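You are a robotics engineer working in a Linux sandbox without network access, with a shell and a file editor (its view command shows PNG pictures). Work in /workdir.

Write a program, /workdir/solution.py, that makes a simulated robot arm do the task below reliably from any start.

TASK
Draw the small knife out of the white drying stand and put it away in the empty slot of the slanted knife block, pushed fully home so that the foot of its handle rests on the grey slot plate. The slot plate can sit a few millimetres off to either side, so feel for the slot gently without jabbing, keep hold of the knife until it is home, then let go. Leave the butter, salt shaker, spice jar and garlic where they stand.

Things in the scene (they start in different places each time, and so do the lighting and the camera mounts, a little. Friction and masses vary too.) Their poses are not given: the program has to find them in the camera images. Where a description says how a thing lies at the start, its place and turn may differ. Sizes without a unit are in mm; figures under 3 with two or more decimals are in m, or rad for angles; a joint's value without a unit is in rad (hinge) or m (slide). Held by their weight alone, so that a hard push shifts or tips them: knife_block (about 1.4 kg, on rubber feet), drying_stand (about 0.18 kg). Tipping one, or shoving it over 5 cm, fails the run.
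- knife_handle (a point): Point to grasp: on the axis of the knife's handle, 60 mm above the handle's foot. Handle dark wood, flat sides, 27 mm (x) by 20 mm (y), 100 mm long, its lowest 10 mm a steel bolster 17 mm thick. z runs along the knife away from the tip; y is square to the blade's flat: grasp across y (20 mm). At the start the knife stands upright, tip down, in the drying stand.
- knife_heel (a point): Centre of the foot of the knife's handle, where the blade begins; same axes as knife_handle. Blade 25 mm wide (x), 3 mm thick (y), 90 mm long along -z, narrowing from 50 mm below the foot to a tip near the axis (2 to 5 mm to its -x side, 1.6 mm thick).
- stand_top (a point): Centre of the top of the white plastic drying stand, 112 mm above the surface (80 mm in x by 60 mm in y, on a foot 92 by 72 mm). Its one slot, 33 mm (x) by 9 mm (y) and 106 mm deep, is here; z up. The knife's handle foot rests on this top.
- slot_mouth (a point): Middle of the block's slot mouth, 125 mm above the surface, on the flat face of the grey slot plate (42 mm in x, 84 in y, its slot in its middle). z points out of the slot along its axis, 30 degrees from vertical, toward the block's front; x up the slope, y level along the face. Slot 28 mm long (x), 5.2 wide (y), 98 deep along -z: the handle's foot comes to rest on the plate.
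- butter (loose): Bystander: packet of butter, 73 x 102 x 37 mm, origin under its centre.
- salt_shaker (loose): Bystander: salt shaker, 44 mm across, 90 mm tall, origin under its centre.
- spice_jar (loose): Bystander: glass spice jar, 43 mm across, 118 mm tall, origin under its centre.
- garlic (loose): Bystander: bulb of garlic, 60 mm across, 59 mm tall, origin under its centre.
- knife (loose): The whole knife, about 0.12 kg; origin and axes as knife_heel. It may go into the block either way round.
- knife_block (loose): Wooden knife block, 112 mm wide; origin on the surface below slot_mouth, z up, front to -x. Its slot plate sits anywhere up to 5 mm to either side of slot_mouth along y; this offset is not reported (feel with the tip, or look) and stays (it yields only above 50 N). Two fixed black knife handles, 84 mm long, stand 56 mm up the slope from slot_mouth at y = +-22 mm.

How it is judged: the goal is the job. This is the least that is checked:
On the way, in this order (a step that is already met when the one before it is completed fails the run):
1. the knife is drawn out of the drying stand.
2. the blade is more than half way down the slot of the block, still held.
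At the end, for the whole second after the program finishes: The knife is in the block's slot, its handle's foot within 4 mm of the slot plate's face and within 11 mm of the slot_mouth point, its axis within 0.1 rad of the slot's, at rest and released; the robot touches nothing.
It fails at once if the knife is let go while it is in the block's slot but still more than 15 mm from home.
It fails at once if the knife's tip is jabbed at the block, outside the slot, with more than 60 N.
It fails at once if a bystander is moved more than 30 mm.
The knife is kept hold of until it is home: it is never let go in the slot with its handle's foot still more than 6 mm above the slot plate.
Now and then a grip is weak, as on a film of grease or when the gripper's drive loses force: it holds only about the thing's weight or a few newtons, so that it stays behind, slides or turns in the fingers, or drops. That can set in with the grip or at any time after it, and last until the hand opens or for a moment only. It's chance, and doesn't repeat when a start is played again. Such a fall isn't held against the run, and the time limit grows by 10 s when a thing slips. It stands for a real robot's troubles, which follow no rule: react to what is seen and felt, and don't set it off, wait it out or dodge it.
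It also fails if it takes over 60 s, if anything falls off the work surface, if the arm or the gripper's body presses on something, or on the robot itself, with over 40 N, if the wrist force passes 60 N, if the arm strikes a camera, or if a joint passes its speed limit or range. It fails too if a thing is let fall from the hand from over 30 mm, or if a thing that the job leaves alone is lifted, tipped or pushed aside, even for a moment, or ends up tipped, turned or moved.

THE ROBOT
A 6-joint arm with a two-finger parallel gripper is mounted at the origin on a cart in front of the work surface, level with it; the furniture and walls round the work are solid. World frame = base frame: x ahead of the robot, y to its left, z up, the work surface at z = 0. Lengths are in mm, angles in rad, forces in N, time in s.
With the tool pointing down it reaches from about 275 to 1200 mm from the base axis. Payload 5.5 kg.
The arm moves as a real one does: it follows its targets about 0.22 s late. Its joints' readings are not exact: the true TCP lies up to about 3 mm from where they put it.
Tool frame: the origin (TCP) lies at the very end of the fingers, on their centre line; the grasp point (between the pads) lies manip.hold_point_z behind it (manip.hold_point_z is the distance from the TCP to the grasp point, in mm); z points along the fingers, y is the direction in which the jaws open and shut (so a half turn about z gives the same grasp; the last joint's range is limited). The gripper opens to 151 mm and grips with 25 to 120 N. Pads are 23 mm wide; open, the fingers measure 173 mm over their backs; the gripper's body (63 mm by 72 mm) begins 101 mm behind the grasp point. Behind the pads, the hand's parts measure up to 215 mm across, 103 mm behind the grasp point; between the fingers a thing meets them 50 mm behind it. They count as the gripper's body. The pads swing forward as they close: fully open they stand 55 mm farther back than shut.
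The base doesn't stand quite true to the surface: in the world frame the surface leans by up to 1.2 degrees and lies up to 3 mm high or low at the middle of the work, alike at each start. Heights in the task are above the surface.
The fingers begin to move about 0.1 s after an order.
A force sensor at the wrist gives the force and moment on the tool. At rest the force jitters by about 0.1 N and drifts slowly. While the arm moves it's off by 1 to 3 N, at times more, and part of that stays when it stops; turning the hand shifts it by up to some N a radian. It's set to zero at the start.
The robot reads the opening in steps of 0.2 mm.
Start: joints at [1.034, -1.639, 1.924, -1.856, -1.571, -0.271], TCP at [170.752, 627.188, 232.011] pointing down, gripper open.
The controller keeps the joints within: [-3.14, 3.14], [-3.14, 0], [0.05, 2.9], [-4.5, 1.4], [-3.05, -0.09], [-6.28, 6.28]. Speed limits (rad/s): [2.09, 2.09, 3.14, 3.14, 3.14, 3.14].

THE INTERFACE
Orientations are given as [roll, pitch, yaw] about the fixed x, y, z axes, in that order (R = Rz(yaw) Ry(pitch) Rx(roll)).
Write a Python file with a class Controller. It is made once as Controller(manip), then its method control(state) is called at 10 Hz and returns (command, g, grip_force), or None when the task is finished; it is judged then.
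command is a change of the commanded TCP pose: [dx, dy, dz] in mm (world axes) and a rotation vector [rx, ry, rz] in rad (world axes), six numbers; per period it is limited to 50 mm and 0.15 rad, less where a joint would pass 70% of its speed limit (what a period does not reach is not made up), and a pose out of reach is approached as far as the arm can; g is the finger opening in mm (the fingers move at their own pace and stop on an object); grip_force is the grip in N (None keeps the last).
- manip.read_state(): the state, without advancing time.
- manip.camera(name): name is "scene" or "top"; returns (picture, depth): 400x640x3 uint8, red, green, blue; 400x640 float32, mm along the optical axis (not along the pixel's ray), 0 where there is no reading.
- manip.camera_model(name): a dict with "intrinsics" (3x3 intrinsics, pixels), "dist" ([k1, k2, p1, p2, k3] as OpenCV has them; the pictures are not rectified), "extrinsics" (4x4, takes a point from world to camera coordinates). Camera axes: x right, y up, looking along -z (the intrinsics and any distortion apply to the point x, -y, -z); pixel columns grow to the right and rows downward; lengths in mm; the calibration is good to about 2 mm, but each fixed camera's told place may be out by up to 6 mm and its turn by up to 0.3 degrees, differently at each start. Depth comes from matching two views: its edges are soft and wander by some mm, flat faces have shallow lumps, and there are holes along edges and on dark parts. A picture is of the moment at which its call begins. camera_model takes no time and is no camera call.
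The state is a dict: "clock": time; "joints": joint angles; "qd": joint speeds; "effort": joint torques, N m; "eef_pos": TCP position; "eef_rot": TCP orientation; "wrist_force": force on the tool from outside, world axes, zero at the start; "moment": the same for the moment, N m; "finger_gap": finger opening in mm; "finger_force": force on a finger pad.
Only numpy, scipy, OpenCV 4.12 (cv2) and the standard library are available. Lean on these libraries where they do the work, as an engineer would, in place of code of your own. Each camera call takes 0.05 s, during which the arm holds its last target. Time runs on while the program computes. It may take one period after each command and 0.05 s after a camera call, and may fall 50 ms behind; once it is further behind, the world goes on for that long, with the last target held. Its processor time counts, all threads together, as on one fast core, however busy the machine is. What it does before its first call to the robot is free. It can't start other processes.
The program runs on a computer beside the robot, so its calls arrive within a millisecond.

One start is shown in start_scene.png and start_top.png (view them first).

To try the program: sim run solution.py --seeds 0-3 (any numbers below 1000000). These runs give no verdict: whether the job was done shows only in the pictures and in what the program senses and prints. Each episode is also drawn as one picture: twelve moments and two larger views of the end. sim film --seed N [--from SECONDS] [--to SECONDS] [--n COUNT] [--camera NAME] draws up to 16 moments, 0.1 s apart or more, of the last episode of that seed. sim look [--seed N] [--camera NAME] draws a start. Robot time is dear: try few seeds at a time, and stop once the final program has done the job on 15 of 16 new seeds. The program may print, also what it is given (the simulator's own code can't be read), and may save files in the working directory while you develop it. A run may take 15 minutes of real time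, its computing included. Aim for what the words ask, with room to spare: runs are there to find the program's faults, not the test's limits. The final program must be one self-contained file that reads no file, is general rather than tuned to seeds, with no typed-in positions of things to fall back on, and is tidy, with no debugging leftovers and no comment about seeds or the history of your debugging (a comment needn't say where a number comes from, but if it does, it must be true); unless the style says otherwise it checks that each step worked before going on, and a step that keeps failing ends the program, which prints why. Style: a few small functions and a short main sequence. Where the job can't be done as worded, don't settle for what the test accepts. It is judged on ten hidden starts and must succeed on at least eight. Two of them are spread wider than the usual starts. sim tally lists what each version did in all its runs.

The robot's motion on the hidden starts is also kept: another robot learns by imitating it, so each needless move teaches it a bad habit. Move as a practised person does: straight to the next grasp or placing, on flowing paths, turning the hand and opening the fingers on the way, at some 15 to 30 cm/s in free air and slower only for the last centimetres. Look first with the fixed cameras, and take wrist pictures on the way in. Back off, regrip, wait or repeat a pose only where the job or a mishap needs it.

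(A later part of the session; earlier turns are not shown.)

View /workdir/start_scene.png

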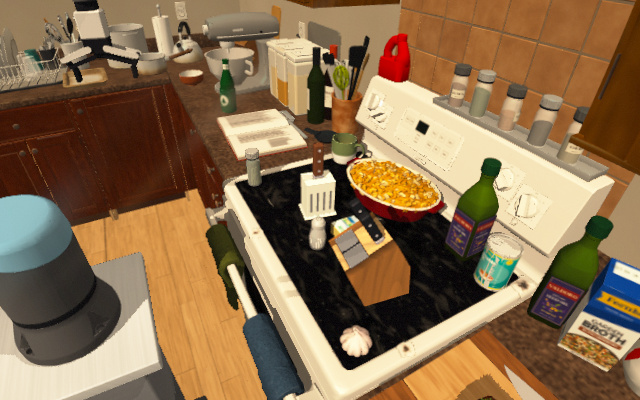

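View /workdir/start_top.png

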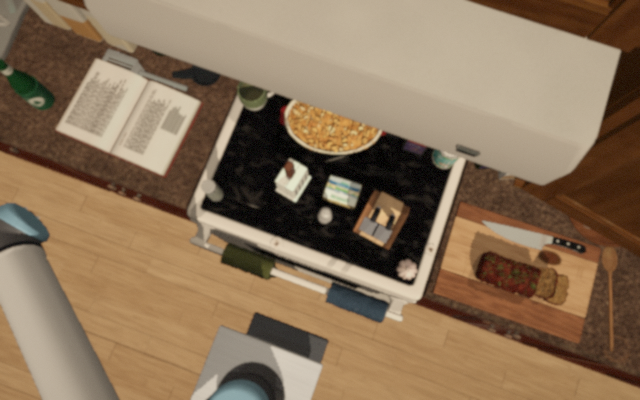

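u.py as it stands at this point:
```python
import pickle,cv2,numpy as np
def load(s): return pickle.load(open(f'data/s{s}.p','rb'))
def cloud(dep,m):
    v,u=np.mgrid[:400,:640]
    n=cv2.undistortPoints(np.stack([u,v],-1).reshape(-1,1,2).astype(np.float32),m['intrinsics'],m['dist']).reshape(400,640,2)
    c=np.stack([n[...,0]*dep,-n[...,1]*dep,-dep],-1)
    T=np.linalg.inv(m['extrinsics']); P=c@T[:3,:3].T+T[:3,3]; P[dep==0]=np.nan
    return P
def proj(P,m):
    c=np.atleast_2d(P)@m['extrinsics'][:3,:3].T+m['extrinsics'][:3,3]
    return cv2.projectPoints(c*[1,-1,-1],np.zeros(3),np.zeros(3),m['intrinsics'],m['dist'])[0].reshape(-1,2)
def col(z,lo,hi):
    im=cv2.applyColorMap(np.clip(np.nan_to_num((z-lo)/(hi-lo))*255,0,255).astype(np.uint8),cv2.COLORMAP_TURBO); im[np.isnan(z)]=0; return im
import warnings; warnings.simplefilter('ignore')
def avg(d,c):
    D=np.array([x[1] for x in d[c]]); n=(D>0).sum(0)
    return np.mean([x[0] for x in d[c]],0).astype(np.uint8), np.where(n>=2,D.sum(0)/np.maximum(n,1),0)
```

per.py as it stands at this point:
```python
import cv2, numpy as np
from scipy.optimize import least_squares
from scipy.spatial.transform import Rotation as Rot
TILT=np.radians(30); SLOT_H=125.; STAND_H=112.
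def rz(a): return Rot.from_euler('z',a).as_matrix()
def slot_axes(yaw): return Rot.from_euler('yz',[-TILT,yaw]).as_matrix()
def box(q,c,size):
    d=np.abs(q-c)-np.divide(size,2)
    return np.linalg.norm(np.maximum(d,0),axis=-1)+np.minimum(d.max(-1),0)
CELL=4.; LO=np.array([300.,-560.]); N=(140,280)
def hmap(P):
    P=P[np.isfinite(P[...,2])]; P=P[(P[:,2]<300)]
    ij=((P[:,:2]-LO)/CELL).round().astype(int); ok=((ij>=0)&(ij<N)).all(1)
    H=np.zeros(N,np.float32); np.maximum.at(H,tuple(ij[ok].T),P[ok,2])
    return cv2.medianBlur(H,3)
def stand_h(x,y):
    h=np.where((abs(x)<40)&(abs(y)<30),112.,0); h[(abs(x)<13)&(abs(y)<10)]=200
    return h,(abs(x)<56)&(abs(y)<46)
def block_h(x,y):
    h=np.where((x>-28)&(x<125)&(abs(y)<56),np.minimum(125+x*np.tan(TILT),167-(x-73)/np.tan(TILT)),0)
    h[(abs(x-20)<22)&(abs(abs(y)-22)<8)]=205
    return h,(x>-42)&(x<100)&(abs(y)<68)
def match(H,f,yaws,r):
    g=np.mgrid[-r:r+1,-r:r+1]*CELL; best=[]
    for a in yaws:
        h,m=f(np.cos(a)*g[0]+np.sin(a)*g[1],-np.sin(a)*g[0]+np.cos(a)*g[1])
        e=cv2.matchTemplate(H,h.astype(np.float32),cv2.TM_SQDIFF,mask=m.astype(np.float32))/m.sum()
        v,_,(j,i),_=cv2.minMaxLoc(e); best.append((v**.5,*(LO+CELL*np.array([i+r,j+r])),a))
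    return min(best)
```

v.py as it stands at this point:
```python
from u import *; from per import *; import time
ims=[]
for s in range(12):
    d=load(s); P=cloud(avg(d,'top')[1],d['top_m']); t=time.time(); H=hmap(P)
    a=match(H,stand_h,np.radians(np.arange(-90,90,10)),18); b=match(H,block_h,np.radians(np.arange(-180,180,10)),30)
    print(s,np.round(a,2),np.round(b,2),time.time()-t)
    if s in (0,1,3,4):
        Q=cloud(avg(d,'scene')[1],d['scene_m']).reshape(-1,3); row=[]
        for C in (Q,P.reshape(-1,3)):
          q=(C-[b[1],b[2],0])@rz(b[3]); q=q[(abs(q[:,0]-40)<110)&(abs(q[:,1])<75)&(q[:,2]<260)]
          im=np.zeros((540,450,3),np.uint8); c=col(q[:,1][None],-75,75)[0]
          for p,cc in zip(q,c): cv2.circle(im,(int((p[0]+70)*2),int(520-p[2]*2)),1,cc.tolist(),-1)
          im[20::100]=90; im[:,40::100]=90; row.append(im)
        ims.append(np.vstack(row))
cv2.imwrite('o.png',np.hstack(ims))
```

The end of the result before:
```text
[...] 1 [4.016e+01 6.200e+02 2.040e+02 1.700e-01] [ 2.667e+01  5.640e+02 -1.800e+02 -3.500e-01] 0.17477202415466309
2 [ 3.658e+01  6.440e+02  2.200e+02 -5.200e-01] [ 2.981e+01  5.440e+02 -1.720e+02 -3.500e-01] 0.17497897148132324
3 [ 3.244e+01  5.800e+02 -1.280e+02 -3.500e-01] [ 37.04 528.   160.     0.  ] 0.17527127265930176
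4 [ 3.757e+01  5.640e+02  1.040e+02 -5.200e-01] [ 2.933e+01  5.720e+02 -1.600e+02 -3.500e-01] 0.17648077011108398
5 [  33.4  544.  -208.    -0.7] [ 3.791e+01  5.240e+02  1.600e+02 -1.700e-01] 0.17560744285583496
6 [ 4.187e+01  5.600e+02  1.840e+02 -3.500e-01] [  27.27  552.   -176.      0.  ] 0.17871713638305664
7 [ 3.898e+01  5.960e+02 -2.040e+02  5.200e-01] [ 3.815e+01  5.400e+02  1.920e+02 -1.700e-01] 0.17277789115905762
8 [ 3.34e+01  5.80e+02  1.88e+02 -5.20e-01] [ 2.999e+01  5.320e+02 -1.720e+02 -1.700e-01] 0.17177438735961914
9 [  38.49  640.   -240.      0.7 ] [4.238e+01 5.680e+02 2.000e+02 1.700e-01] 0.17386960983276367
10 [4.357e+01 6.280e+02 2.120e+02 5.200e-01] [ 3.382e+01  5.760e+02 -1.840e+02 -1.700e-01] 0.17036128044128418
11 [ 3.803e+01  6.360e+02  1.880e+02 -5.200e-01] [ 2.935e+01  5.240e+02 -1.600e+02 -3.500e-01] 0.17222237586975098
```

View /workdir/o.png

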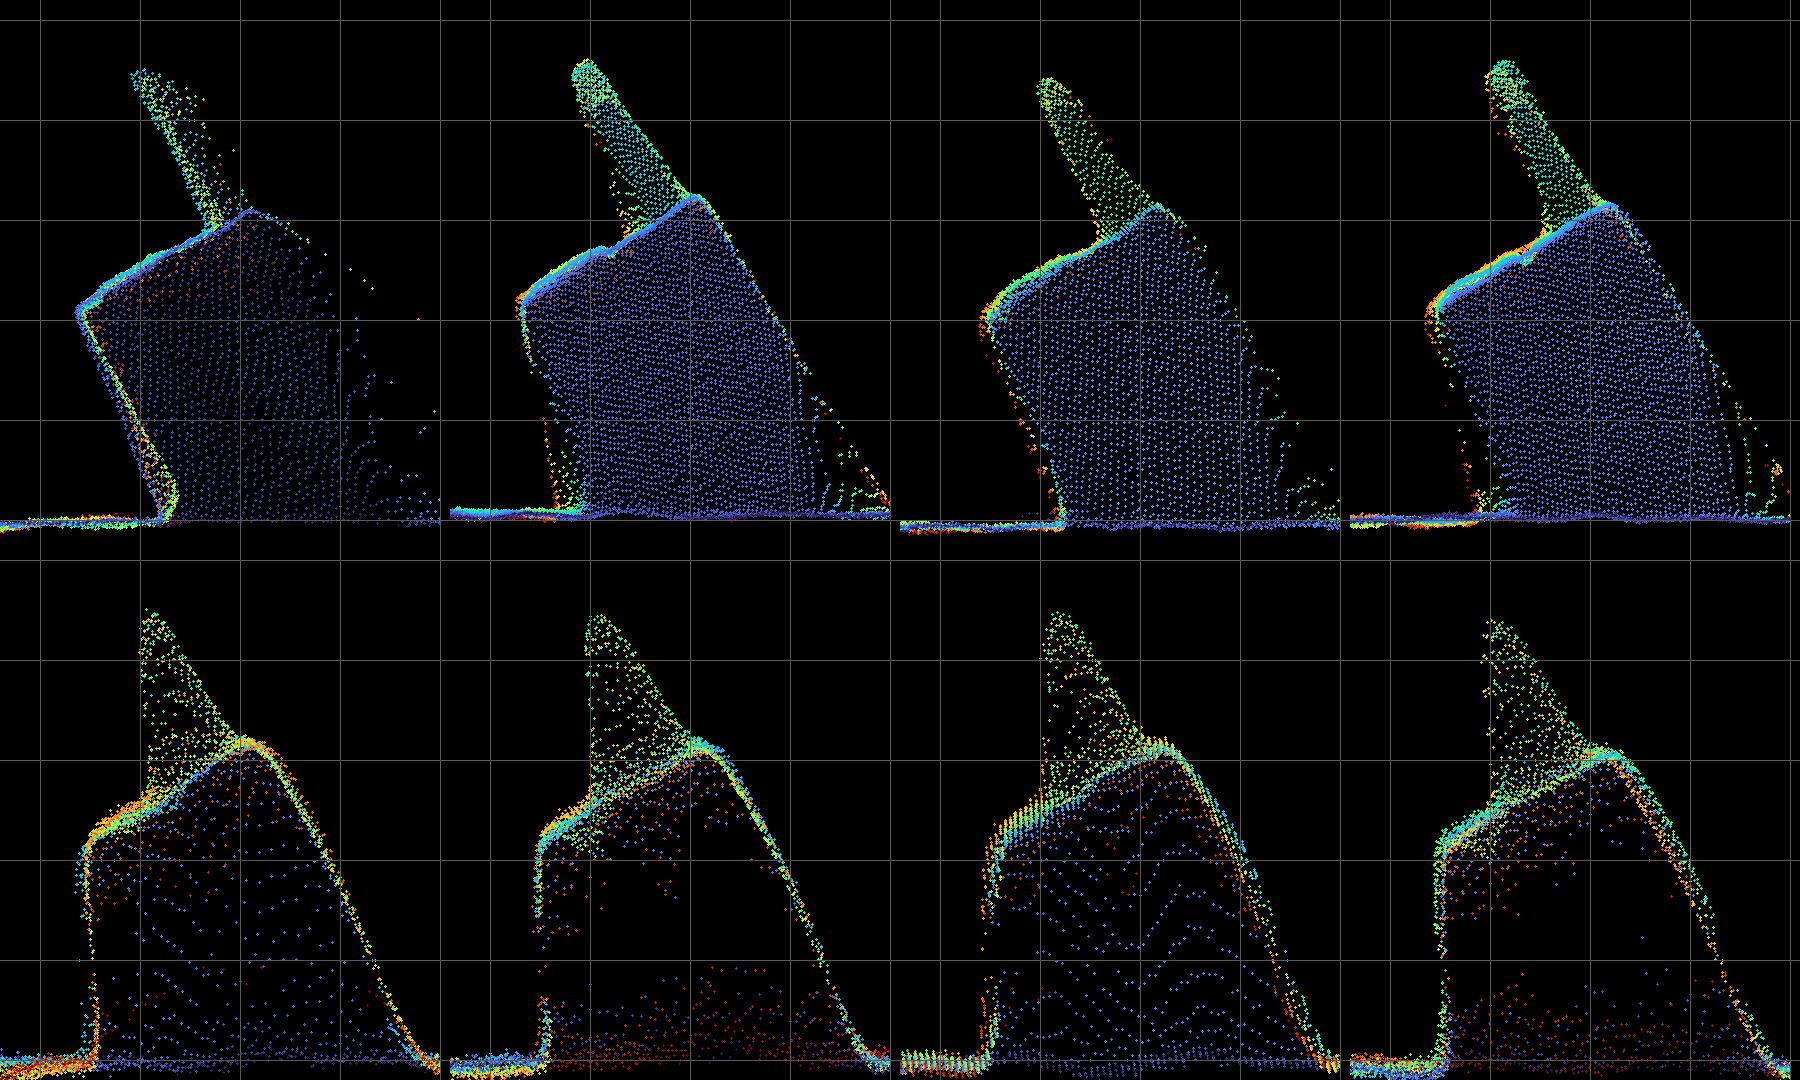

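```bash
cd /workdir; cat > v.py <<'E'
from u import *; from per import *; import time
np.set_printoptions(suppress=True,precision=2,linewidth=200)
def patch(o,a,b,step=3):
    o,a,b=map(np.array,(o,a,b)); 
    u,v=np.meshgrid(np.linspace(-1,1,int(2*np.linalg.norm(a)/step)+1),np.linspace(-1,1,int(2*np.linalg.norm(b)/step)+1))
    n=np.cross(a,b); return o+u.reshape(-1,1)*a+v.reshape(-1,1)*b, n/np.linalg.norm(n)
def samp(img,P,m):
    uv=proj(P,m).astype(np.float32); return cv2.remap(img.astype(np.float32),uv[None,:,0],uv[None,:,1],cv2.INTER_LINEAR)[0]
def fit(C,m,faces,x0,zs):
    eye=np.linalg.inv(m['extrinsics'])[:3,3]; x=np.array(x0,float)
    for it in range(4):
        R=rz(x[3]); D=[]
        for p,n in faces:
            W=p@R.T+x[:3]; r=eye-W.mean(0)
            if (R@n)@r/np.linalg.norm(r)<.25: continue
            q=samp(C,W,m); q=q[np.isfinite(q[:,0])]; D.append((q,p[0],n))
        f=lambda y: np.concatenate([((q-y[:3])@rz(y[3])-o)@n for q,o,n in D]+[(y-x0)*[.1,.1,.1,1]])
        s=least_squares(f,x,loss='cauchy',f_scale=2); x=s.x
    return x,len(D),np.median(abs(s.fun))
A=slot_axes(0); M=np.array([0,0,125.])
BF=[patch(M,A[:,0]*14,[0,34,0]),patch([55,-56,70],[25,0,0],[0,0,50],5),patch([55,56,70],[0,0,50],[25,0,0],5),patch([30,-85,0],[70,0,0],[0,15,0],6),patch([-60,0,0],[15,0,0],[0,60,0],6)]
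SF=[patch([-26,0,112],[7,0,0],[0,22,0]),patch([0,-30,60],[30,0,0],[0,0,38],5),patch([0,30,60],[0,0,38],[30,0,0],5),patch([-40,0,60],[0,0,38],[0,20,0],5),patch([40,0,60],[0,20,0],[0,0,38],5)]
ims=[];res={}
for s in range(12):
    d=load(s); P=cloud(avg(d,'top')[1],d['top_m']); H=hmap(P)
    a=match(H,stand_h,np.radians(np.arange(-90,90,10)),18); b=match(H,block_h,np.radians(np.arange(-180,180,10)),30)
    im,dep=avg(d,'scene'); C=cloud(dep,d['scene_m'])
    xs=fit(C,d['scene_m'],SF,np.array([a[1],a[2],0,a[3]]),0); xb=fit(C,d['scene_m'],BF,np.array([b[1]-8,b[2],0,b[3]]),0)
    print(s,xs,xb); x=xb[0]; res[s]=(xs[0],x)
    g=np.mgrid[50:-50:-.5,65:-65:-.5]; W=(g[0].reshape(-1,1)*A[:,0]+g[1].reshape(-1,1)*A[:,1]+M)@rz(x[3]).T+x[:3]
    pr=[]
    for c in ('scene','top'):
        uv=proj(W,d[c+'_m']).astype(np.float32).reshape(200,260,2); r=cv2.remap(avg(d,c)[0],uv,None,cv2.INTER_CUBIC)[...,::-1].copy(); r[100,::4]=255; r[::8,130]=255; pr.append(r)
    ims.append(np.vstack(pr))
cv2.imwrite('o.png',cv2.resize(np.vstack([np.hstack(ims[:6]),np.hstack(ims[6:])]),None,fx=1.25,fy=1.25))
E
python3 v.py
```

View /workdir/o.png

```text
0 (array([ 616.8 , -103.56,   -0.51,   -0.13]), 3, np.float64(0.5555061653520923)) (array([537.03, 158.77,  -2.26,   0.36]), 4, np.float64(0.9077999981595646))
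1 (array([617.74, 203.99,   3.28,   0.3 ]), 3, np.float64(0.9549162407210119)) (array([ 553.51, -179.06,    2.62,   -0.32]), 4, np.float64(0.6251604998909505))
2 (array([642.12, 216.3 ,  -0.09,  -0.48]), 2, np.float64(0.9310608494216623)) (array([ 531.58, -171.21,   -1.01,   -0.28]), 4, np.float64(0.566278031248476))
3 (array([ 580.98, -125.52,   -1.46,   -0.38]), 2, np.float64(0.4889454764466663)) (array([523.03, 164.73,  -3.21,   0.05]), 4, np.float64(0.6217839706866586))
4 (array([565.26, 106.97,  -3.24,  -0.41]), 2, np.float64(1.094003500290281)) (array([ 571.56, -157.62,    0.29,   -0.3 ]), 4, np.float64(0.7222819307682463))
5 (array([ 546.21, -204.51,   -4.13,   -0.57]), 2, np.float64(0.653562445904651)) (array([521.73, 166.84,  -5.45,  -0.16]), 4, np.float64(0.7685263363956483))
6 (array([560.62, 187.55,   4.75,  -0.18]), 2, np.float64(0.7741205309292098)) (array([ 551.83, -168.59,    4.46,   -0.11]), 4, np.float64(0.6768490054335677))
7 (array([ 598.68, -202.99,   -2.69,    0.37]), 2, np.float64(0.41095702278613544)) (array([535.4 , 193.78,  -1.83,  -0.17]), 4, np.float64(0.7738085622063537))
8 (array([584.43, 195.35,  -3.37,  -0.58]), 2, np.float64(0.8080211053183319)) (array([ 532.5 , -171.82,   -2.3 ,   -0.08]), 4, np.float64(0.7184077355420775))
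9 (array([ 632.98, -243.67,    2.41,    0.52]), 2, np.float64(0.3971748062056406)) (array([555.06, 198.44,   3.2 ,   0.24]), 4, np.float64(0.7977270553394157))
10 (array([631.06, 212.77,   2.26,   0.4 ]), 3, np.float64(0.7948680794551706)) (array([ 573.57, -176.39,    2.77,   -0.25]), 4, np.float64(0.638320800714892))
11 (array([638.38, 192.86,  -4.08,  -0.47]), 2, np.float64(0.8106142447214602)) (array([ 523.37, -159.59,   -4.81,   -0.34]), 4, np.float64(0.6528864959208072))
```

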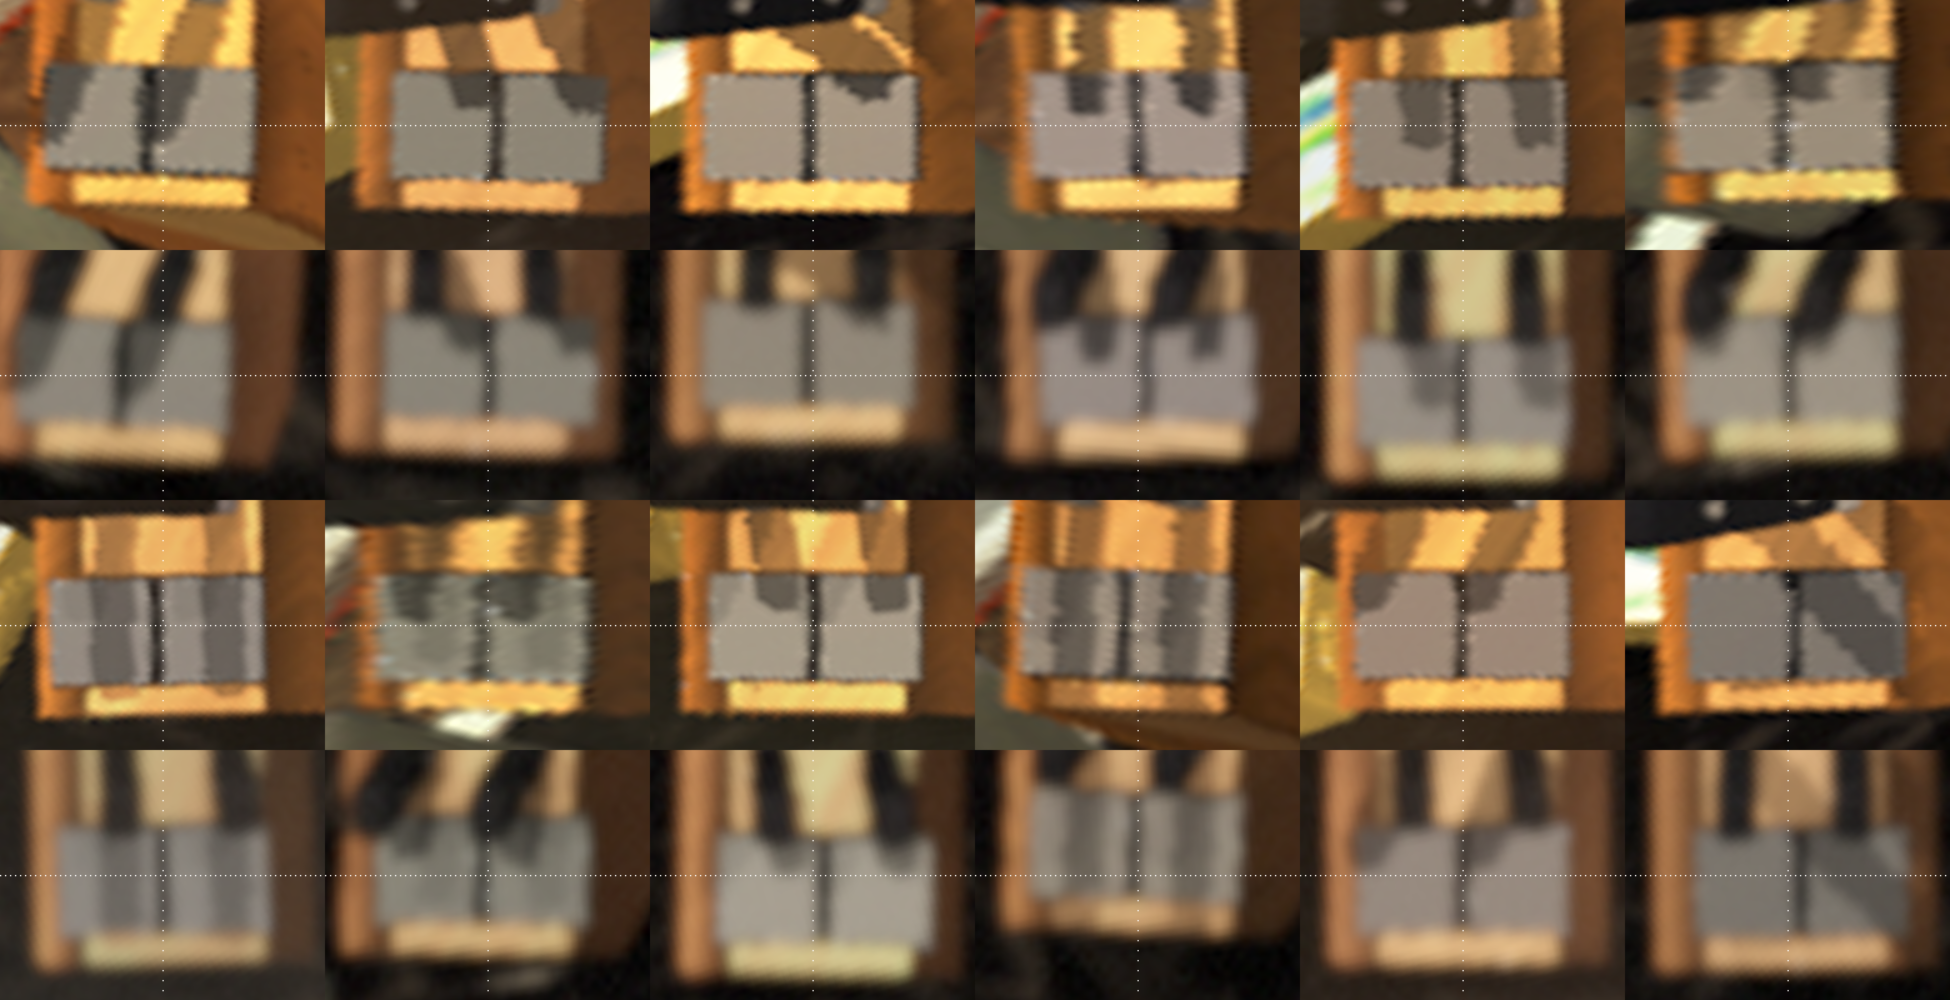

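```bash
cd /workdir; cat > exp1.py <<'E'
import numpy as np, pickle
from scipy.spatial.transform import Rotation as Rot
np.set_printoptions(suppress=True,precision=1,linewidth=200)
S=np.array([582.5,193,0]);SY=-.58; B=np.array([531.5,-172,125]);BY=-.08
FL=np.diag([1.,-1,-1])
class Controller:
    def __init__(s,m): s.m=m; s.gen=s.run(); s.log=[]; s.pics=[]; s.g=55
    def control(s,st):
        s.st=st; s.log.append(st); r=next(s.gen,None)
        if r is None: pickle.dump(dict(log=s.log,pics=s.pics,scene_m=s.m.camera_model('scene'),top_m=s.m.camera_model('top')),open('/workdir/data/e1.p','wb'))
        return r
    def snap(s,tag,n=3):
        st=s.m.read_state(); s.pics.append(dict(tag=tag,st=st,scene=[s.m.camera('scene') for _ in range(n)],top=[s.m.camera('top') for _ in range(n if n>1 else 0)]))
    def step(s,p,R=None):
        R=s.R if R is None else R
        c=np.r_[p-s.p,Rot.from_matrix(R@s.R.T).as_rotvec()]; s.p=p; s.R=R; s.log[-1]['cmd']=p; return c,s.g,60
    def go(s,p,R,T,snap=0):
        p0,R0=s.p,s.R; rv=Rot.from_matrix(R@R0.T).as_rotvec(); n=int(T*10)
        for i in range(1,n+1):
            u=i/n;u=u*u*(3-2*u)
            if snap and i%snap==0: s.snap('mv',1)
            yield s.step(p0+u*(p-p0),Rot.from_rotvec(rv*u).as_matrix()@R0)
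    def wait(s,n,pr=0):
        for i in range(n):
            if pr: s.pr()
            yield s.step(s.p)
    def pr(s): print('%.1f'%s.st['clock'],((s.p-s.o)@s.A).round(2).tolist(),((s.st['eef_pos']-s.o)@s.A).round(2).tolist(),(s.st['wrist_force']-s.f0)@s.A,(s.st['moment']@s.A).round(2).tolist(),s.st['finger_gap'],round(s.st['finger_force']))
    def run(s):
        s.p=s.st['eef_pos']; s.R=Rot.from_euler('xyz',s.st['eef_rot']).as_matrix(); s.snap('start')
        Rg=Rot.from_euler('z',SY).as_matrix()@FL; s.A=Rg@FL; s.o=S; s.f0=0
        yield from s.go(S+[0,0,245],Rg,3,5); yield from s.wait(6); s.snap('above')
        yield from s.go(S+[0,0,154],Rg,1); yield from s.wait(5); s.snap('at')
        s.g=0; yield from s.wait(12,1); s.snap('closed')
        yield from s.go(S+[0,0,270],Rg,1.2); yield from s.wait(5,1); s.snap('lift')
        A=Rot.from_euler('yz',[-np.pi/6,BY]).as_matrix(); s.A=A; s.o=B+A[:,2]*132
        yield from s.go(s.o+A@[0,150,35],A@FL,1.6,5);yield from s.go(s.o+A@[0,12,20],A@FL,1.2,4); yield from s.wait(6,1); s.snap('pre')
        s.f0=s.st['wrist_force']
        for i in range(70):
            s.pr()
            if (s.st['wrist_force']-s.f0)@A[:,2]>4: break
            yield s.step(s.p-A[:,2]*(1.5 if i<8 else .4))
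        yield from s.wait(8,1); s.snap('touch')
        for i in range(60):
            s.pr(); f=(s.st['wrist_force']-s.f0)@A
            if abs(f[1])>7: break
            yield s.step(s.p+A@[0,-.5,np.clip((f[2]-5)*.03,-.4,.4)])
E
sim run exp1.py --seeds 8; ls pics
```

```text
seed 8: stopped at 23.10 s: the program stopped with an error, or used up its computing time (23.1 s)
  peaks (forces smoothed over 0.04 s; joint_speed as a share of its limit): {'wrist_N': 8.9, 'joint_speed': 0.42}
  printed:
    6.0 [0.0, 0.0, 154.0] [-0.0, -0.02, 154.19] [-0.4  0.7  0.1] [0.02, 0.01, 0.0] 54.912 0
    6.4 [0.0, 0.0, 154.0] [-0.01, -0.01, 153.99] [-0.3  0.7  0.1] [0.02, 0.0, -0.0] 54.912 0
    6.5 [0.0, 0.0, 154.0] [0.01, 0.0, 153.99] [-0.3  0.7  0.1] [0.03, 0.0, -0.0] 40.704 0
    6.6 [0.0, 0.0, 154.0] [0.01, 0.0, 154.0] [-0.4  0.6  0.1] [0.01, 0.02, -0.0] 24.768 0
    6.7 [0.0, 0.0, 154.0] [0.3, 0.2, 154.38] [-0.2  0.9  3.5] [0.08, -0.14, -0.01] 18.24 60
    6.8 [0.0, 0.0, 154.0] [0.31, 0.2, 154.38] [-0.2  0.8  3.7] [0.06, -0.11, -0.0] 18.24 60
    6.9 [0.0, 0.0, 154.0] [0.3, 0.21, 154.38] [-0.2  0.8  3.7] [0.06, -0.12, 0.01] 18.24 60
    7.0 [0.0, 0.0, 154.0] [0.3, 0.2, 154.37] [-0.2  0.9  3.7] [0.07, -0.12, -0.01] 18.24 60
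    7.1 [0.0, 0.0, 154.0] [0.31, 0.2, 154.39] [-0.3  0.9  3.7] [0.06, -0.12, -0.0] 18.24 60
    7.2 [0.0, 0.0, 154.0] [0.31, 0.2, 154.37] [-0.2  0.9  3.7] [0.07, -0.12, 0.01] 18.24 60
    7.3 [0.0, 0.0, 154.0] [0.31, 0.19, 154.38] [-0.1  0.9  3.6] [0.07, -0.11, -0.0] 18.24 60
    7.4 [0.0, 0.0, 154.0] [0.31, 0.19, 154.38] [-0.2  0.8  3.6] [0.06, -0.12, 0.0] 18.24 60
    9.0 [0.0, 0.0, 270.0] [0.2, 0.14, 257.74] [-0.2  0.7 -0.4] [0.01, -0.01, -0.01] 18.24 60
    9.1 [0.0, 0.0, 270.0] [0.16, 0.11, 263.98] [-0.3  0.5 -0.2] [0.02, 0.01, -0.01] 18.24 60
    9.2 [0.0, 0.0, 270.0] [0.1, 0.07, 267.31] [-0.6  0.7 -0.8] [0.02, -0.01, 0.0] 18.24 60
    9.3 [0.0, 0.0, 270.0] [0.03, 0.01, 268.8] [-0.6  1.  -0.8] [0.01, -0.0, -0.01] 18.24 60
    9.4 [0.0, 0.0, 270.0] [0.01, 0.0, 269.43] [-0.4  0.9 -1. ] [0.02, -0.0, -0.01] 18.24 60
    12.9 [0.0, 12.0, 20.0] [0.02, 22.69, 20.93] [-0.4  0.3 -1.7] [-0.09, 1.78, -0.02] 18.24 60
    13.0 [0.0, 12.0, 20.0] [-0.06, 17.32, 20.39] [-0.8  0.  -1.5] [-0.08, 1.77, -0.02] 18.24 60
    13.1 [0.0, 12.0, 20.0] [-0.1, 14.39, 20.11] [-0.9  0.6 -1.2] [-0.05, 1.79, -0.01] 18.24 60
    13.2 [0.0, 12.0, 20.0] [-0.13, 13.05, 19.98] [-1.   0.8 -1.2] [-0.02, 1.79, -0.01] 18.24 60
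    13.3 [0.0, 12.0, 20.0] [-0.12, 12.47, 19.93] [-0.6  1.  -1.1] [0.01, 1.78, -0.01] 18.24 60
    13.4 [0.0, 12.0, 20.0] [-0.12, 12.22, 19.91] [-0.8  0.7 -1.1] [-0.01, 1.77, -0.03] 18.24 60
    13.5 [0.0, 12.0, 20.0] [-0.12, 12.11, 19.91] [0. 0. 0.] [0.01, 1.78, -0.02] 18.24 60
    13.9 [-0.0, 12.0, 18.5] [-0.1, 12.07, 19.85] [0.  0.2 0.1] [0.01, 1.78, -0.02] 18.24 60
    14.0 [-0.0, 12.0, 17.0] [-0.1, 12.02, 19.32] [0.1 0.2 0.2] [0.0, 1.79, -0.02] 18.24 60
    14.1 [-0.0, 12.0, 15.5] [-0.12, 12.01, 18.28] [-0.3  0.3  0.2] [0.03, 1.78, -0.02] 18.24 60
    14.2 [-0.0, 12.0, 14.0] [-0.1, 12.02, 16.99] [-0.  -0.1  0.2] [0.01, 1.79, -0.01] 18.24 60
    14.3 [-0.0, 12.0, 12.5] [-0.11, 12.03, 15.56] [0.2 0.1 0.2] [0.02, 1.77, -0.02] 18.24 60
    14.4 [-0.0, 12.0, 11.0] [-0.12, 12.03, 14.1] [0.1 0.  0. ] [0.02, 1.78, -0.01] 18.24 60
    14.5 [-0.0, 12.0, 9.5] [-0.12, 12.03, 12.62] [0.1 0.1 0.1] [0.02, 1.77, -0.02] 18.24 60
    14.6 [-0.0, 12.0, 8.0] [-0.12, 12.03, 11.12] [0.1 0.2 0.2] [0.02, 1.77, -0.03] 18.24 60
    14.7 [-0.0, 12.0, 7.6] [-0.13, 12.04, 9.66] [-0.1 -0.1  0.1] [0.01, 1.77, -0.02] 18.24 60
    14.8 [-0.0, 12.0, 7.2] [-0.14, 12.04, 8.56] [-0.   0.1 -0. ] [0.01, 1.79, -0.02] 18.24 60
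    14.9 [-0.0, 12.0, 6.8] [-0.14, 12.06, 7.81] [-0.2 -0.   0. ] [0.01, 1.77, -0.02] 18.24 60
    15.0 [-0.0, 12.0, 6.4] [-0.12, 12.05, 7.26] [-0.1 -0.2  0.3] [0.01, 1.78, -0.03] 18.24 60
    15.1 [-0.0, 12.0, 6.0] [-0.12, 12.05, 6.8] [ 0.  -0.1  0.1] [0.02, 1.78, -0.01] 18.24 60
    15.2 [-0.0, 12.0, 5.6] [-0.12, 12.04, 6.38] [-0.   0.   0.2] [0.02, 1.78, -0.02] 18.24 60
    15.3 [-0.0, 12.0, 5.2] [-0.12, 12.04, 5.97] [-0.   0.1  0.2] [0.02, 1.79, -0.02] 18.24 60
    15.4 [-0.0, 12.0, 4.8] [-0.12, 12.04, 5.56] [-0.2  0.1  0.1] [0.01, 1.77, -0.01] 18.24 60
    15.5 [-0.0, 12.0, 4.4] [-0.12, 12.04, 5.16] [0.  0.1 0.3] [0.02, 1.77, -0.0] 18.24 60
    15.6 [-0.0, 12.0, 4.0] [-0.12, 12.04, 4.76] [-0.1  0.1  0.2] [0.02, 1.78, -0.01] 18.24 60
    15.7 [-0.0, 12.0, 3.6] [-0.13, 12.04, 4.35] [ 0.  -0.1  0.1] [0.02, 1.79, -0.02] 18.24 60
    15.8 [-0.0, 12.0, 3.2] [-0.13, 12.04, 3.95] [ 0.  -0.   0.4] [0.04, 1.79, -0.02] 18.24 60
    15.9 [-0.0, 12.0, 2.8] [-0.03, 11.99, 3.65] [0.  0.2 3. ] [0.19, 1.86, -0.01] 18.24 60
    16.0 [-0.0, 12.0, 2.4] [0.09, 11.91, 3.39] [-0.3  0.7  5.2] [0.31, 1.99, -0.02] 18.24 60
    16.0 [-0.0, 12.0, 2.4] [0.09, 11.91, 3.39] [-0.3  0.7  5.2] [0.31, 1.99, -0.02] 18.24 60
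    16.1 [-0.0, 12.0, 2.4] [0.21, 11.85, 3.13] [-0.7  0.9  7.5] [0.46, 2.09, -0.02] 18.24 61
    16.2 [-0.0, 12.0, 2.4] [0.29, 11.81, 2.96] [-0.8  1.   8.7] [0.53, 2.17, -0.02] 18.24 61
    16.3 [-0.0, 12.0, 2.4] [0.33, 11.79, 2.88] [-1.   1.   9.3] [0.58, 2.22, -0.02] 18.24 61
    16.4 [-0.0, 12.0, 2.4] [0.36, 11.78, 2.85] [-0.9  0.9  9.6] [0.6, 2.24, -0.02] 18.24 61
    16.5 [-0.0, 12.0, 2.4] [0.35, 11.78, 2.83] [-0.9  1.1  9.6] [0.6, 2.25, -0.04] 18.24 61
    16.6 [-0.0, 12.0, 2.4] [0.37, 11.77, 2.84] [-0.9  1.1  9.7] [0.6, 2.26, -0.02] 18.24 61
    16.7 [-0.0, 12.0, 2.4] [0.37, 11.77, 2.83] [-0.9  1.   9.7] [0.6, 2.25, -0.03] 18.24 61
    16.8 [-0.0, 12.0, 2.4] [0.36, 11.76, 2.82] [-0.9  1.1  9.8] [0.61, 2.24, -0.02] 18.24 61
    17.2 [-0.0, 11.5, 2.54] [0.36, 11.72, 2.84] [-0.9  1.1  9.6] [0.62, 2.26, -0.01] 18.24 61
    17.3 [-0.0, 11.0, 2.68] [0.35, 11.58, 2.87] [-1.   1.3  9.3] [0.73, 2.27, -0.0] 18.24 61
    17.4 [-0.0, 10.5, 2.81] [0.32, 11.3, 2.92] [-0.9  2.   8.8] [0.98, 2.25, -0.02] 18.24 61
    17.5 [-0.0, 10.0, 2.92] [0.28, 10.91, 2.99] [-0.7  1.4  8.1] [0.9, 2.1, -0.02] 18.24 61
    17.6 [-0.0, 9.5, 3.02] [0.28, 10.45, 3.08] [-0.6  1.6  7.5] [0.9, 1.99, -0.02] 18.24 61
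    17.7 [-0.0, 9.0, 3.09] [0.26, 9.98, 3.15] [-0.4  1.6  6.7] [0.75, 1.89, -0.03] 18.24 61
    17.8 [-0.0, 8.5, 3.14] [0.25, 9.49, 3.24] [-0.2  1.5  5.9] [0.73, 1.83, -0.02] 18.24 60
    17.9 [-0.0, 8.0, 3.17] [0.22, 9.01, 3.28] [-0.3  1.2  5.8] [0.65, 1.81, -0.0] 18.24 60
    18.0 [-0.0, 7.5, 3.2] [0.22, 8.51, 3.33] [-0.1  1.2  5.5] [0.63, 1.79, -0.01] 18.24 60
    18.1 [-0.0, 7.0, 3.21] [0.19, 8.02, 3.34] [-0.   1.4  5.3] [0.7, 1.8, -0.01] 18.24 60
    18.2 [-0.0, 6.5, 3.22] [0.2, 7.52, 3.38] [-0.   1.1  5.2] [0.61, 1.79, -0.02] 18.24 60
    18.3 [-0.0, 6.0, 3.23] [0.19, 7.02, 3.38] [0.2 1.2 5. ] [0.61, 1.79, -0.04] 18.24 60
    18.4 [-0.0, 5.5, 3.23] [0.18, 6.52, 3.39] [0.1 1.3 4.9] [0.64, 1.79, -0.01] 18.24 60
    18.5 [-0.0, 5.0, 3.22] [0.17, 6.04, 3.38] [0.  1.2 5. ] [0.57, 1.81, -0.02] 18.24 60
    18.6 [-0.0, 4.5, 3.23] [0.18, 5.52, 3.4] [0.1 1.2 5.1] [0.59, 1.79, -0.02] 18.24 60
    18.7 [-0.0, 4.0, 3.23] [0.17, 5.02, 3.4] [0.1 1.2 4.9] [0.64, 1.81, -0.02] 18.24 60
    18.8 [-0.0, 3.5, 3.23] [0.18, 4.53, 3.4] [0.  1.2 5.1] [0.6, 1.82, -0.01] 18.24 60
    18.9 [-0.0, 3.0, 3.23] [0.17, 4.02, 3.39] [-0.1  1.2  5.2] [0.6, 1.8, -0.02] 18.24 60
    19.0 [-0.0, 2.5, 3.24] [0.18, 3.52, 3.4] [-0.   1.3  5.4] [0.68, 1.82, -0.02] 18.24 60
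    19.1 [-0.0, 2.0, 3.25] [0.17, 3.02, 3.4] [-0.2  1.   5.4] [0.6, 1.81, -0.02] 18.24 60
    19.2 [-0.0, 1.5, 3.26] [0.17, 2.52, 3.41] [-0.3  1.   5.1] [0.58, 1.8, -0.01] 18.24 60
    19.3 [-0.0, 1.0, 3.26] [0.17, 2.02, 3.42] [-0.   1.2  5.2] [0.65, 1.82, -0.01] 18.24 60
    19.4 [-0.0, 0.5, 3.27] [0.17, 1.52, 3.42] [0.2 1.3 5.3] [0.6, 1.81, -0.02] 18.24 60
    19.5 [-0.0, 0.0, 3.27] [0.18, 1.02, 3.44] [-0.1  1.2  5. ] [0.58, 1.81, -0.01] 18.24 60
    19.6 [-0.0, -0.5, 3.27] [0.17, 0.53, 3.43] [-0.1  1.5  4.6] [0.56, 1.79, -0.03] 18.24 60
    19.7 [-0.0, -1.0, 3.26] [0.11, 0.03, 3.38] [-0.   1.1  3.3] [0.32, 1.77, -0.01] 18.24 60
    19.8 [-0.0, -1.5, 3.21] [-0.07, -0.42, 3.23] [-0.   0.1  0.1] [-0.01, 1.78, -0.01] 18.24 60
    19.9 [-0.0, -2.0, 3.07] [-0.12, -0.89, 3.15] [-0.1  0.1  0.4] [0.02, 1.79, -0.01] 18.24 60
    20.0 [-0.0, -2.5, 2.93] [-0.12, -1.38, 3.07] [-0.2  0.1  0.2] [0.02, 1.78, -0.03] 18.24 60
    20.1 [-0.0, -3.0, 2.78] [-0.12, -1.88, 2.97] [-0.1  0.1  0.3] [0.02, 1.77, -0.03] 18.24 60
    20.2 [-0.0, -3.5, 2.64] [-0.13, -2.37, 2.83] [-0.2 -0.1  0.2] [0.01, 1.78, -0.02] 18.24 60
    20.3 [-0.0, -4.0, 2.5] [-0.12, -2.88, 2.7] [ 0.  -0.2  0.2] [0.02, 1.78, -0.02] 18.24 60
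    20.4 [-0.0, -4.5, 2.35] [-0.12, -3.38, 2.55] [-0.  -0.3  0.2] [0.01, 1.78, -0.01] 18.24 60
    20.5 [-0.0, -5.0, 2.21] [-0.12, -3.88, 2.42] [-0.2 -0.   0.3] [0.01, 1.78, -0.03] 18.24 60
    20.6 [-0.0, -5.5, 2.07] [-0.13, -4.34, 2.25] [-0.   0.6  0.3] [0.36, 1.78, -0.01] 18.24 60
    20.7 [-0.0, -6.0, 1.93] [-0.14, -4.77, 2.09] [-0.1  1.5  0.5] [0.8, 1.79, -0.02] 18.24 60
    20.8 [-0.0, -6.5, 1.79] [-0.14, -5.18, 1.91] [-0.1  2.4  0.9] [1.27, 1.79, -0.01] 18.24 60
    20.9 [-0.0, -7.0, 1.67] [-0.16, -5.6, 1.73] [0.  3.5 1.2]Traceback (most recent call last):
      File "/workdir/exp1.py", line 10, in control
        if r is None: pickle.dump(dict(log=s.log,pics=s.pics,scene_m=s.m.camera_model('scene'),top_m=s.m.camera_model('top')),open('/workdir/data/e1.p','wb'))
                      ~~~~~~~~~~~^^^^^^^^^^^^^^^^^^^^^^^^^^^^^^^^^^^^^^^^^^^^^^^^^^^^^^^^^^^^^^^^^^^^^^^^^^^^^^^^^^^^^^^^^^^^^^^^^^^^^^^^^^^^^^^^^^^^^^^^^^^^^
    OSError: [Errno 27] File too large
     [1.8, 1.78, -0.02] 18.24 60
    21.0 [-0.0, -7.5, 1.56] [-0.17, -6.0, 1.55] [-0.2  4.4  1.7] [2.38, 1.8, -0.02] 18.24 60
    21.1 [-0.0, -8.0, 1.46] [-0.18, -6.38, 1.38] [-0.2  5.7  1.9] [2.98, 1.77, -0.02] 18.24 60
    21.2 [-0.0, -8.5, 1.36] [-0.17, -6.89, 1.27] [0.  5.1 1.8] [2.71, 1.76, -0.01] 18.24 60
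    21.3 [-0.0, -9.0, 1.27] [-0.18, -7.39, 1.17] [-0.   5.1  1.7] [2.7, 1.76, -0.01] 18.24 60
    21.4 [-0.0, -9.5, 1.17] [-0.16, -7.9, 1.08] [0.  5.1 1.7] [2.71, 1.75, -0.01] 18.24 60
    21.5 [-0.0, -10.0, 1.07] [-0.16, -8.4, 0.99] [-0.1  4.9  1.6] [2.69, 1.74, -0.02] 18.24 60
    21.6 [-0.0, -10.5, 0.97] [-0.16, -8.89, 0.88] [-0.3  4.9  1.6] [2.69, 1.74, -0.02] 18.24 60
    21.7 [-0.0, -11.0, 0.87] [-0.18, -9.39, 0.77] [-0.2  5.1  1.8] [2.68, 1.75, -0.02] 18.24 60
    21.8 [-0.0, -11.5, 0.77] [-0.17, -9.89, 0.68] [-0.   5.   1.8] [2.69, 1.77, -0.03] 18.24 60
    21.9 [-0.0, -12.0, 0.67] [-0.18, -10.39, 0.57] [-0.2  5.1  1.9] [2.69, 1.75, -0.01] 18.24 60
    22.0 [-0.0, -12.5, 0.58] [-0.18, -10.89, 0.48] [0.  5.1 1.7] [2.68, 1.77, -0.02] 18.24 60
    22.1 [-0.0, -13.0, 0.48] [-0.18, -11.4, 0.38] [-0.2  4.9  1.8] [2.68, 1.78, -0.01] 18.24 60
    22.2 [-0.0, -13.5, 0.39] [-0.17, -11.89, 0.29] [-0.   4.7  1.9] [2.68, 1.78, -0.02] 18.24 60
    22.3 [-0.0, -14.0, 0.29] [-0.19, -12.38, 0.18] [-0.1  4.9  1.8] [2.67, 1.78, -0.02] 18.24 60
    22.4 [-0.0, -14.5, 0.2] [-0.18, -12.9, 0.09] [-0.   5.   1.6] [2.67, 1.78, -0.03] 18.24 60
    22.5 [-0.0, -15.0, 0.09] [-0.18, -13.39, -0.0] [-0.   5.2  1.4] [2.67, 1.79, -0.01] 18.24 60
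    22.6 [-0.0, -15.5, -0.01] [-0.19, -13.89, -0.11] [0.1 5.2 1.6] [2.65, 1.8, -0.02] 18.24 60
    22.7 [-0.0, -16.0, -0.12] [-0.19, -14.39, -0.21] [-0.1  5.   1.5] [2.67, 1.79, -0.01] 18.24 60
    22.8 [-0.0, -16.5, -0.22] [-0.19, -14.89, -0.31] [-0.   4.8  1.7] [2.66, 1.81, -0.02] 18.24 60
    22.9 [-0.0, -17.0, -0.32] [-0.2, -15.38, -0.43] [0.  4.8 1.5] [2.61, 1.82, -0.01] 18.24 60
    23.0 [-0.0, -17.5, -0.43] [-0.21, -15.89, -0.54] [-0.1  4.9  1.5] [2.62, 1.84, -0.02] 18.24 60
seed 8 drawn, picture: /workdir/pics/film_13_8.png
1 run
film_13_8.png
```

View /workdir/pics/film_13_8.png

```bash
cd /workdir; ls -la data/e1.p; cat > v.py <<'E'
import pickle,pickletools,io
class U(pickle._Unpickler): pass
u=U(open('data/e1.p','rb'))
try: u.load()
except Exception as e: print('err',e)
p=[v for v in u.memo.values() if isinstance(v,dict) and 'tag' in v and 'top' in v]
print([(x['tag'],x['st']['clock']) for x in p]); pickle.dump(p,open('data/e1r.p','wb'))
E
python3 v.py
```

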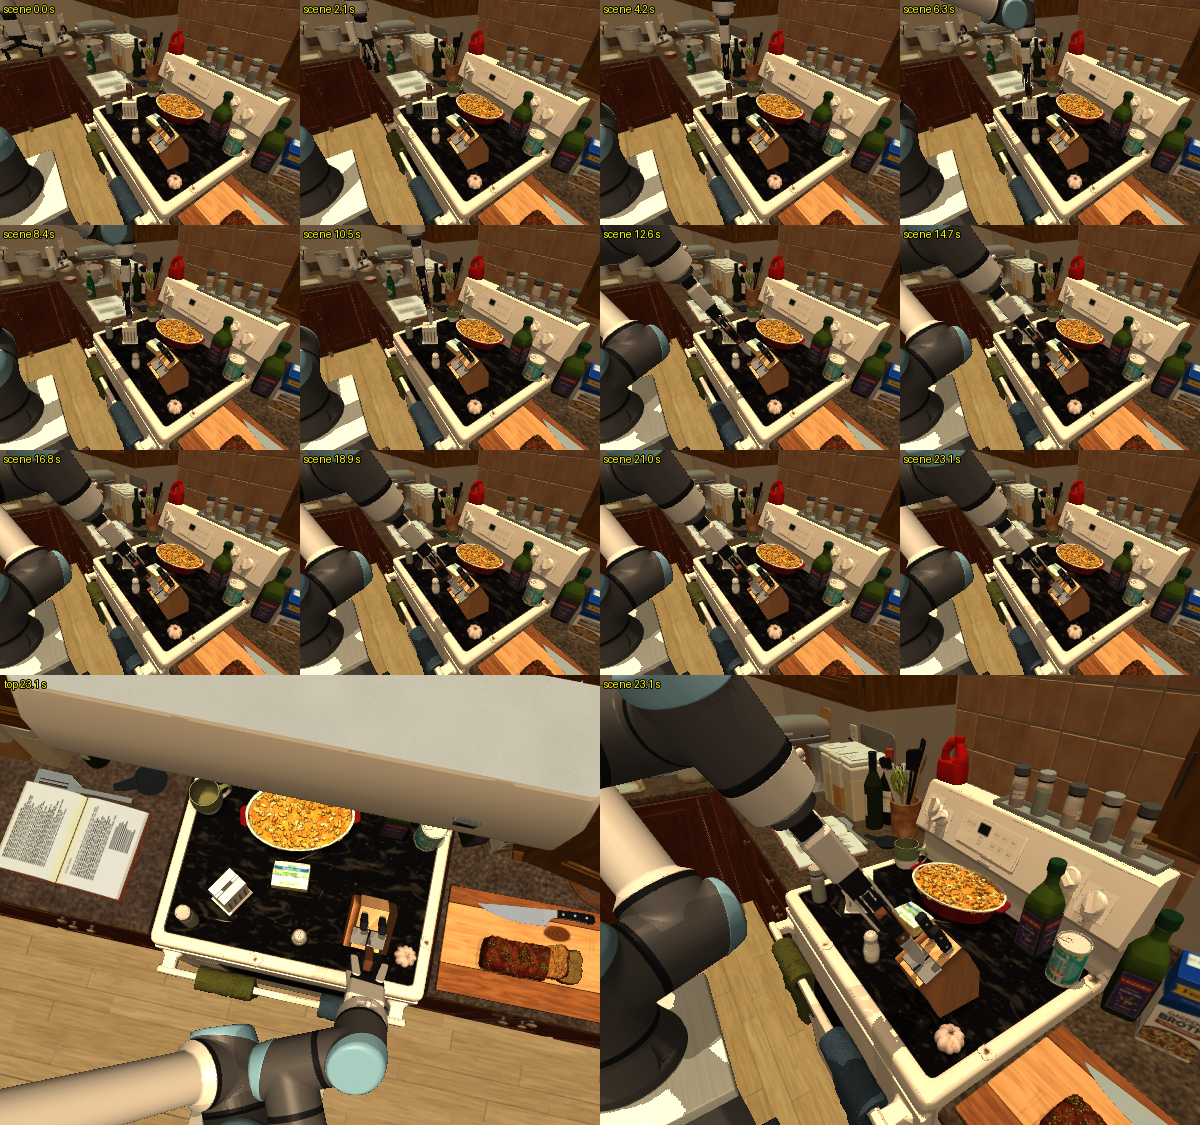

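```text
-rw-r--r-- 1 agent agent 67108864 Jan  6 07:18 data/e1.p
err 
[('start', 0.0), ('mv', 0.7), ('mv', 1.25), ('mv', 1.8), ('mv', 2.35), ('mv', 2.9), ('mv', 3.45), ('above', 4.2), ('at', 6.0), ('closed', 7.5), ('lift', 9.5), ('mv', 10.2)]
```

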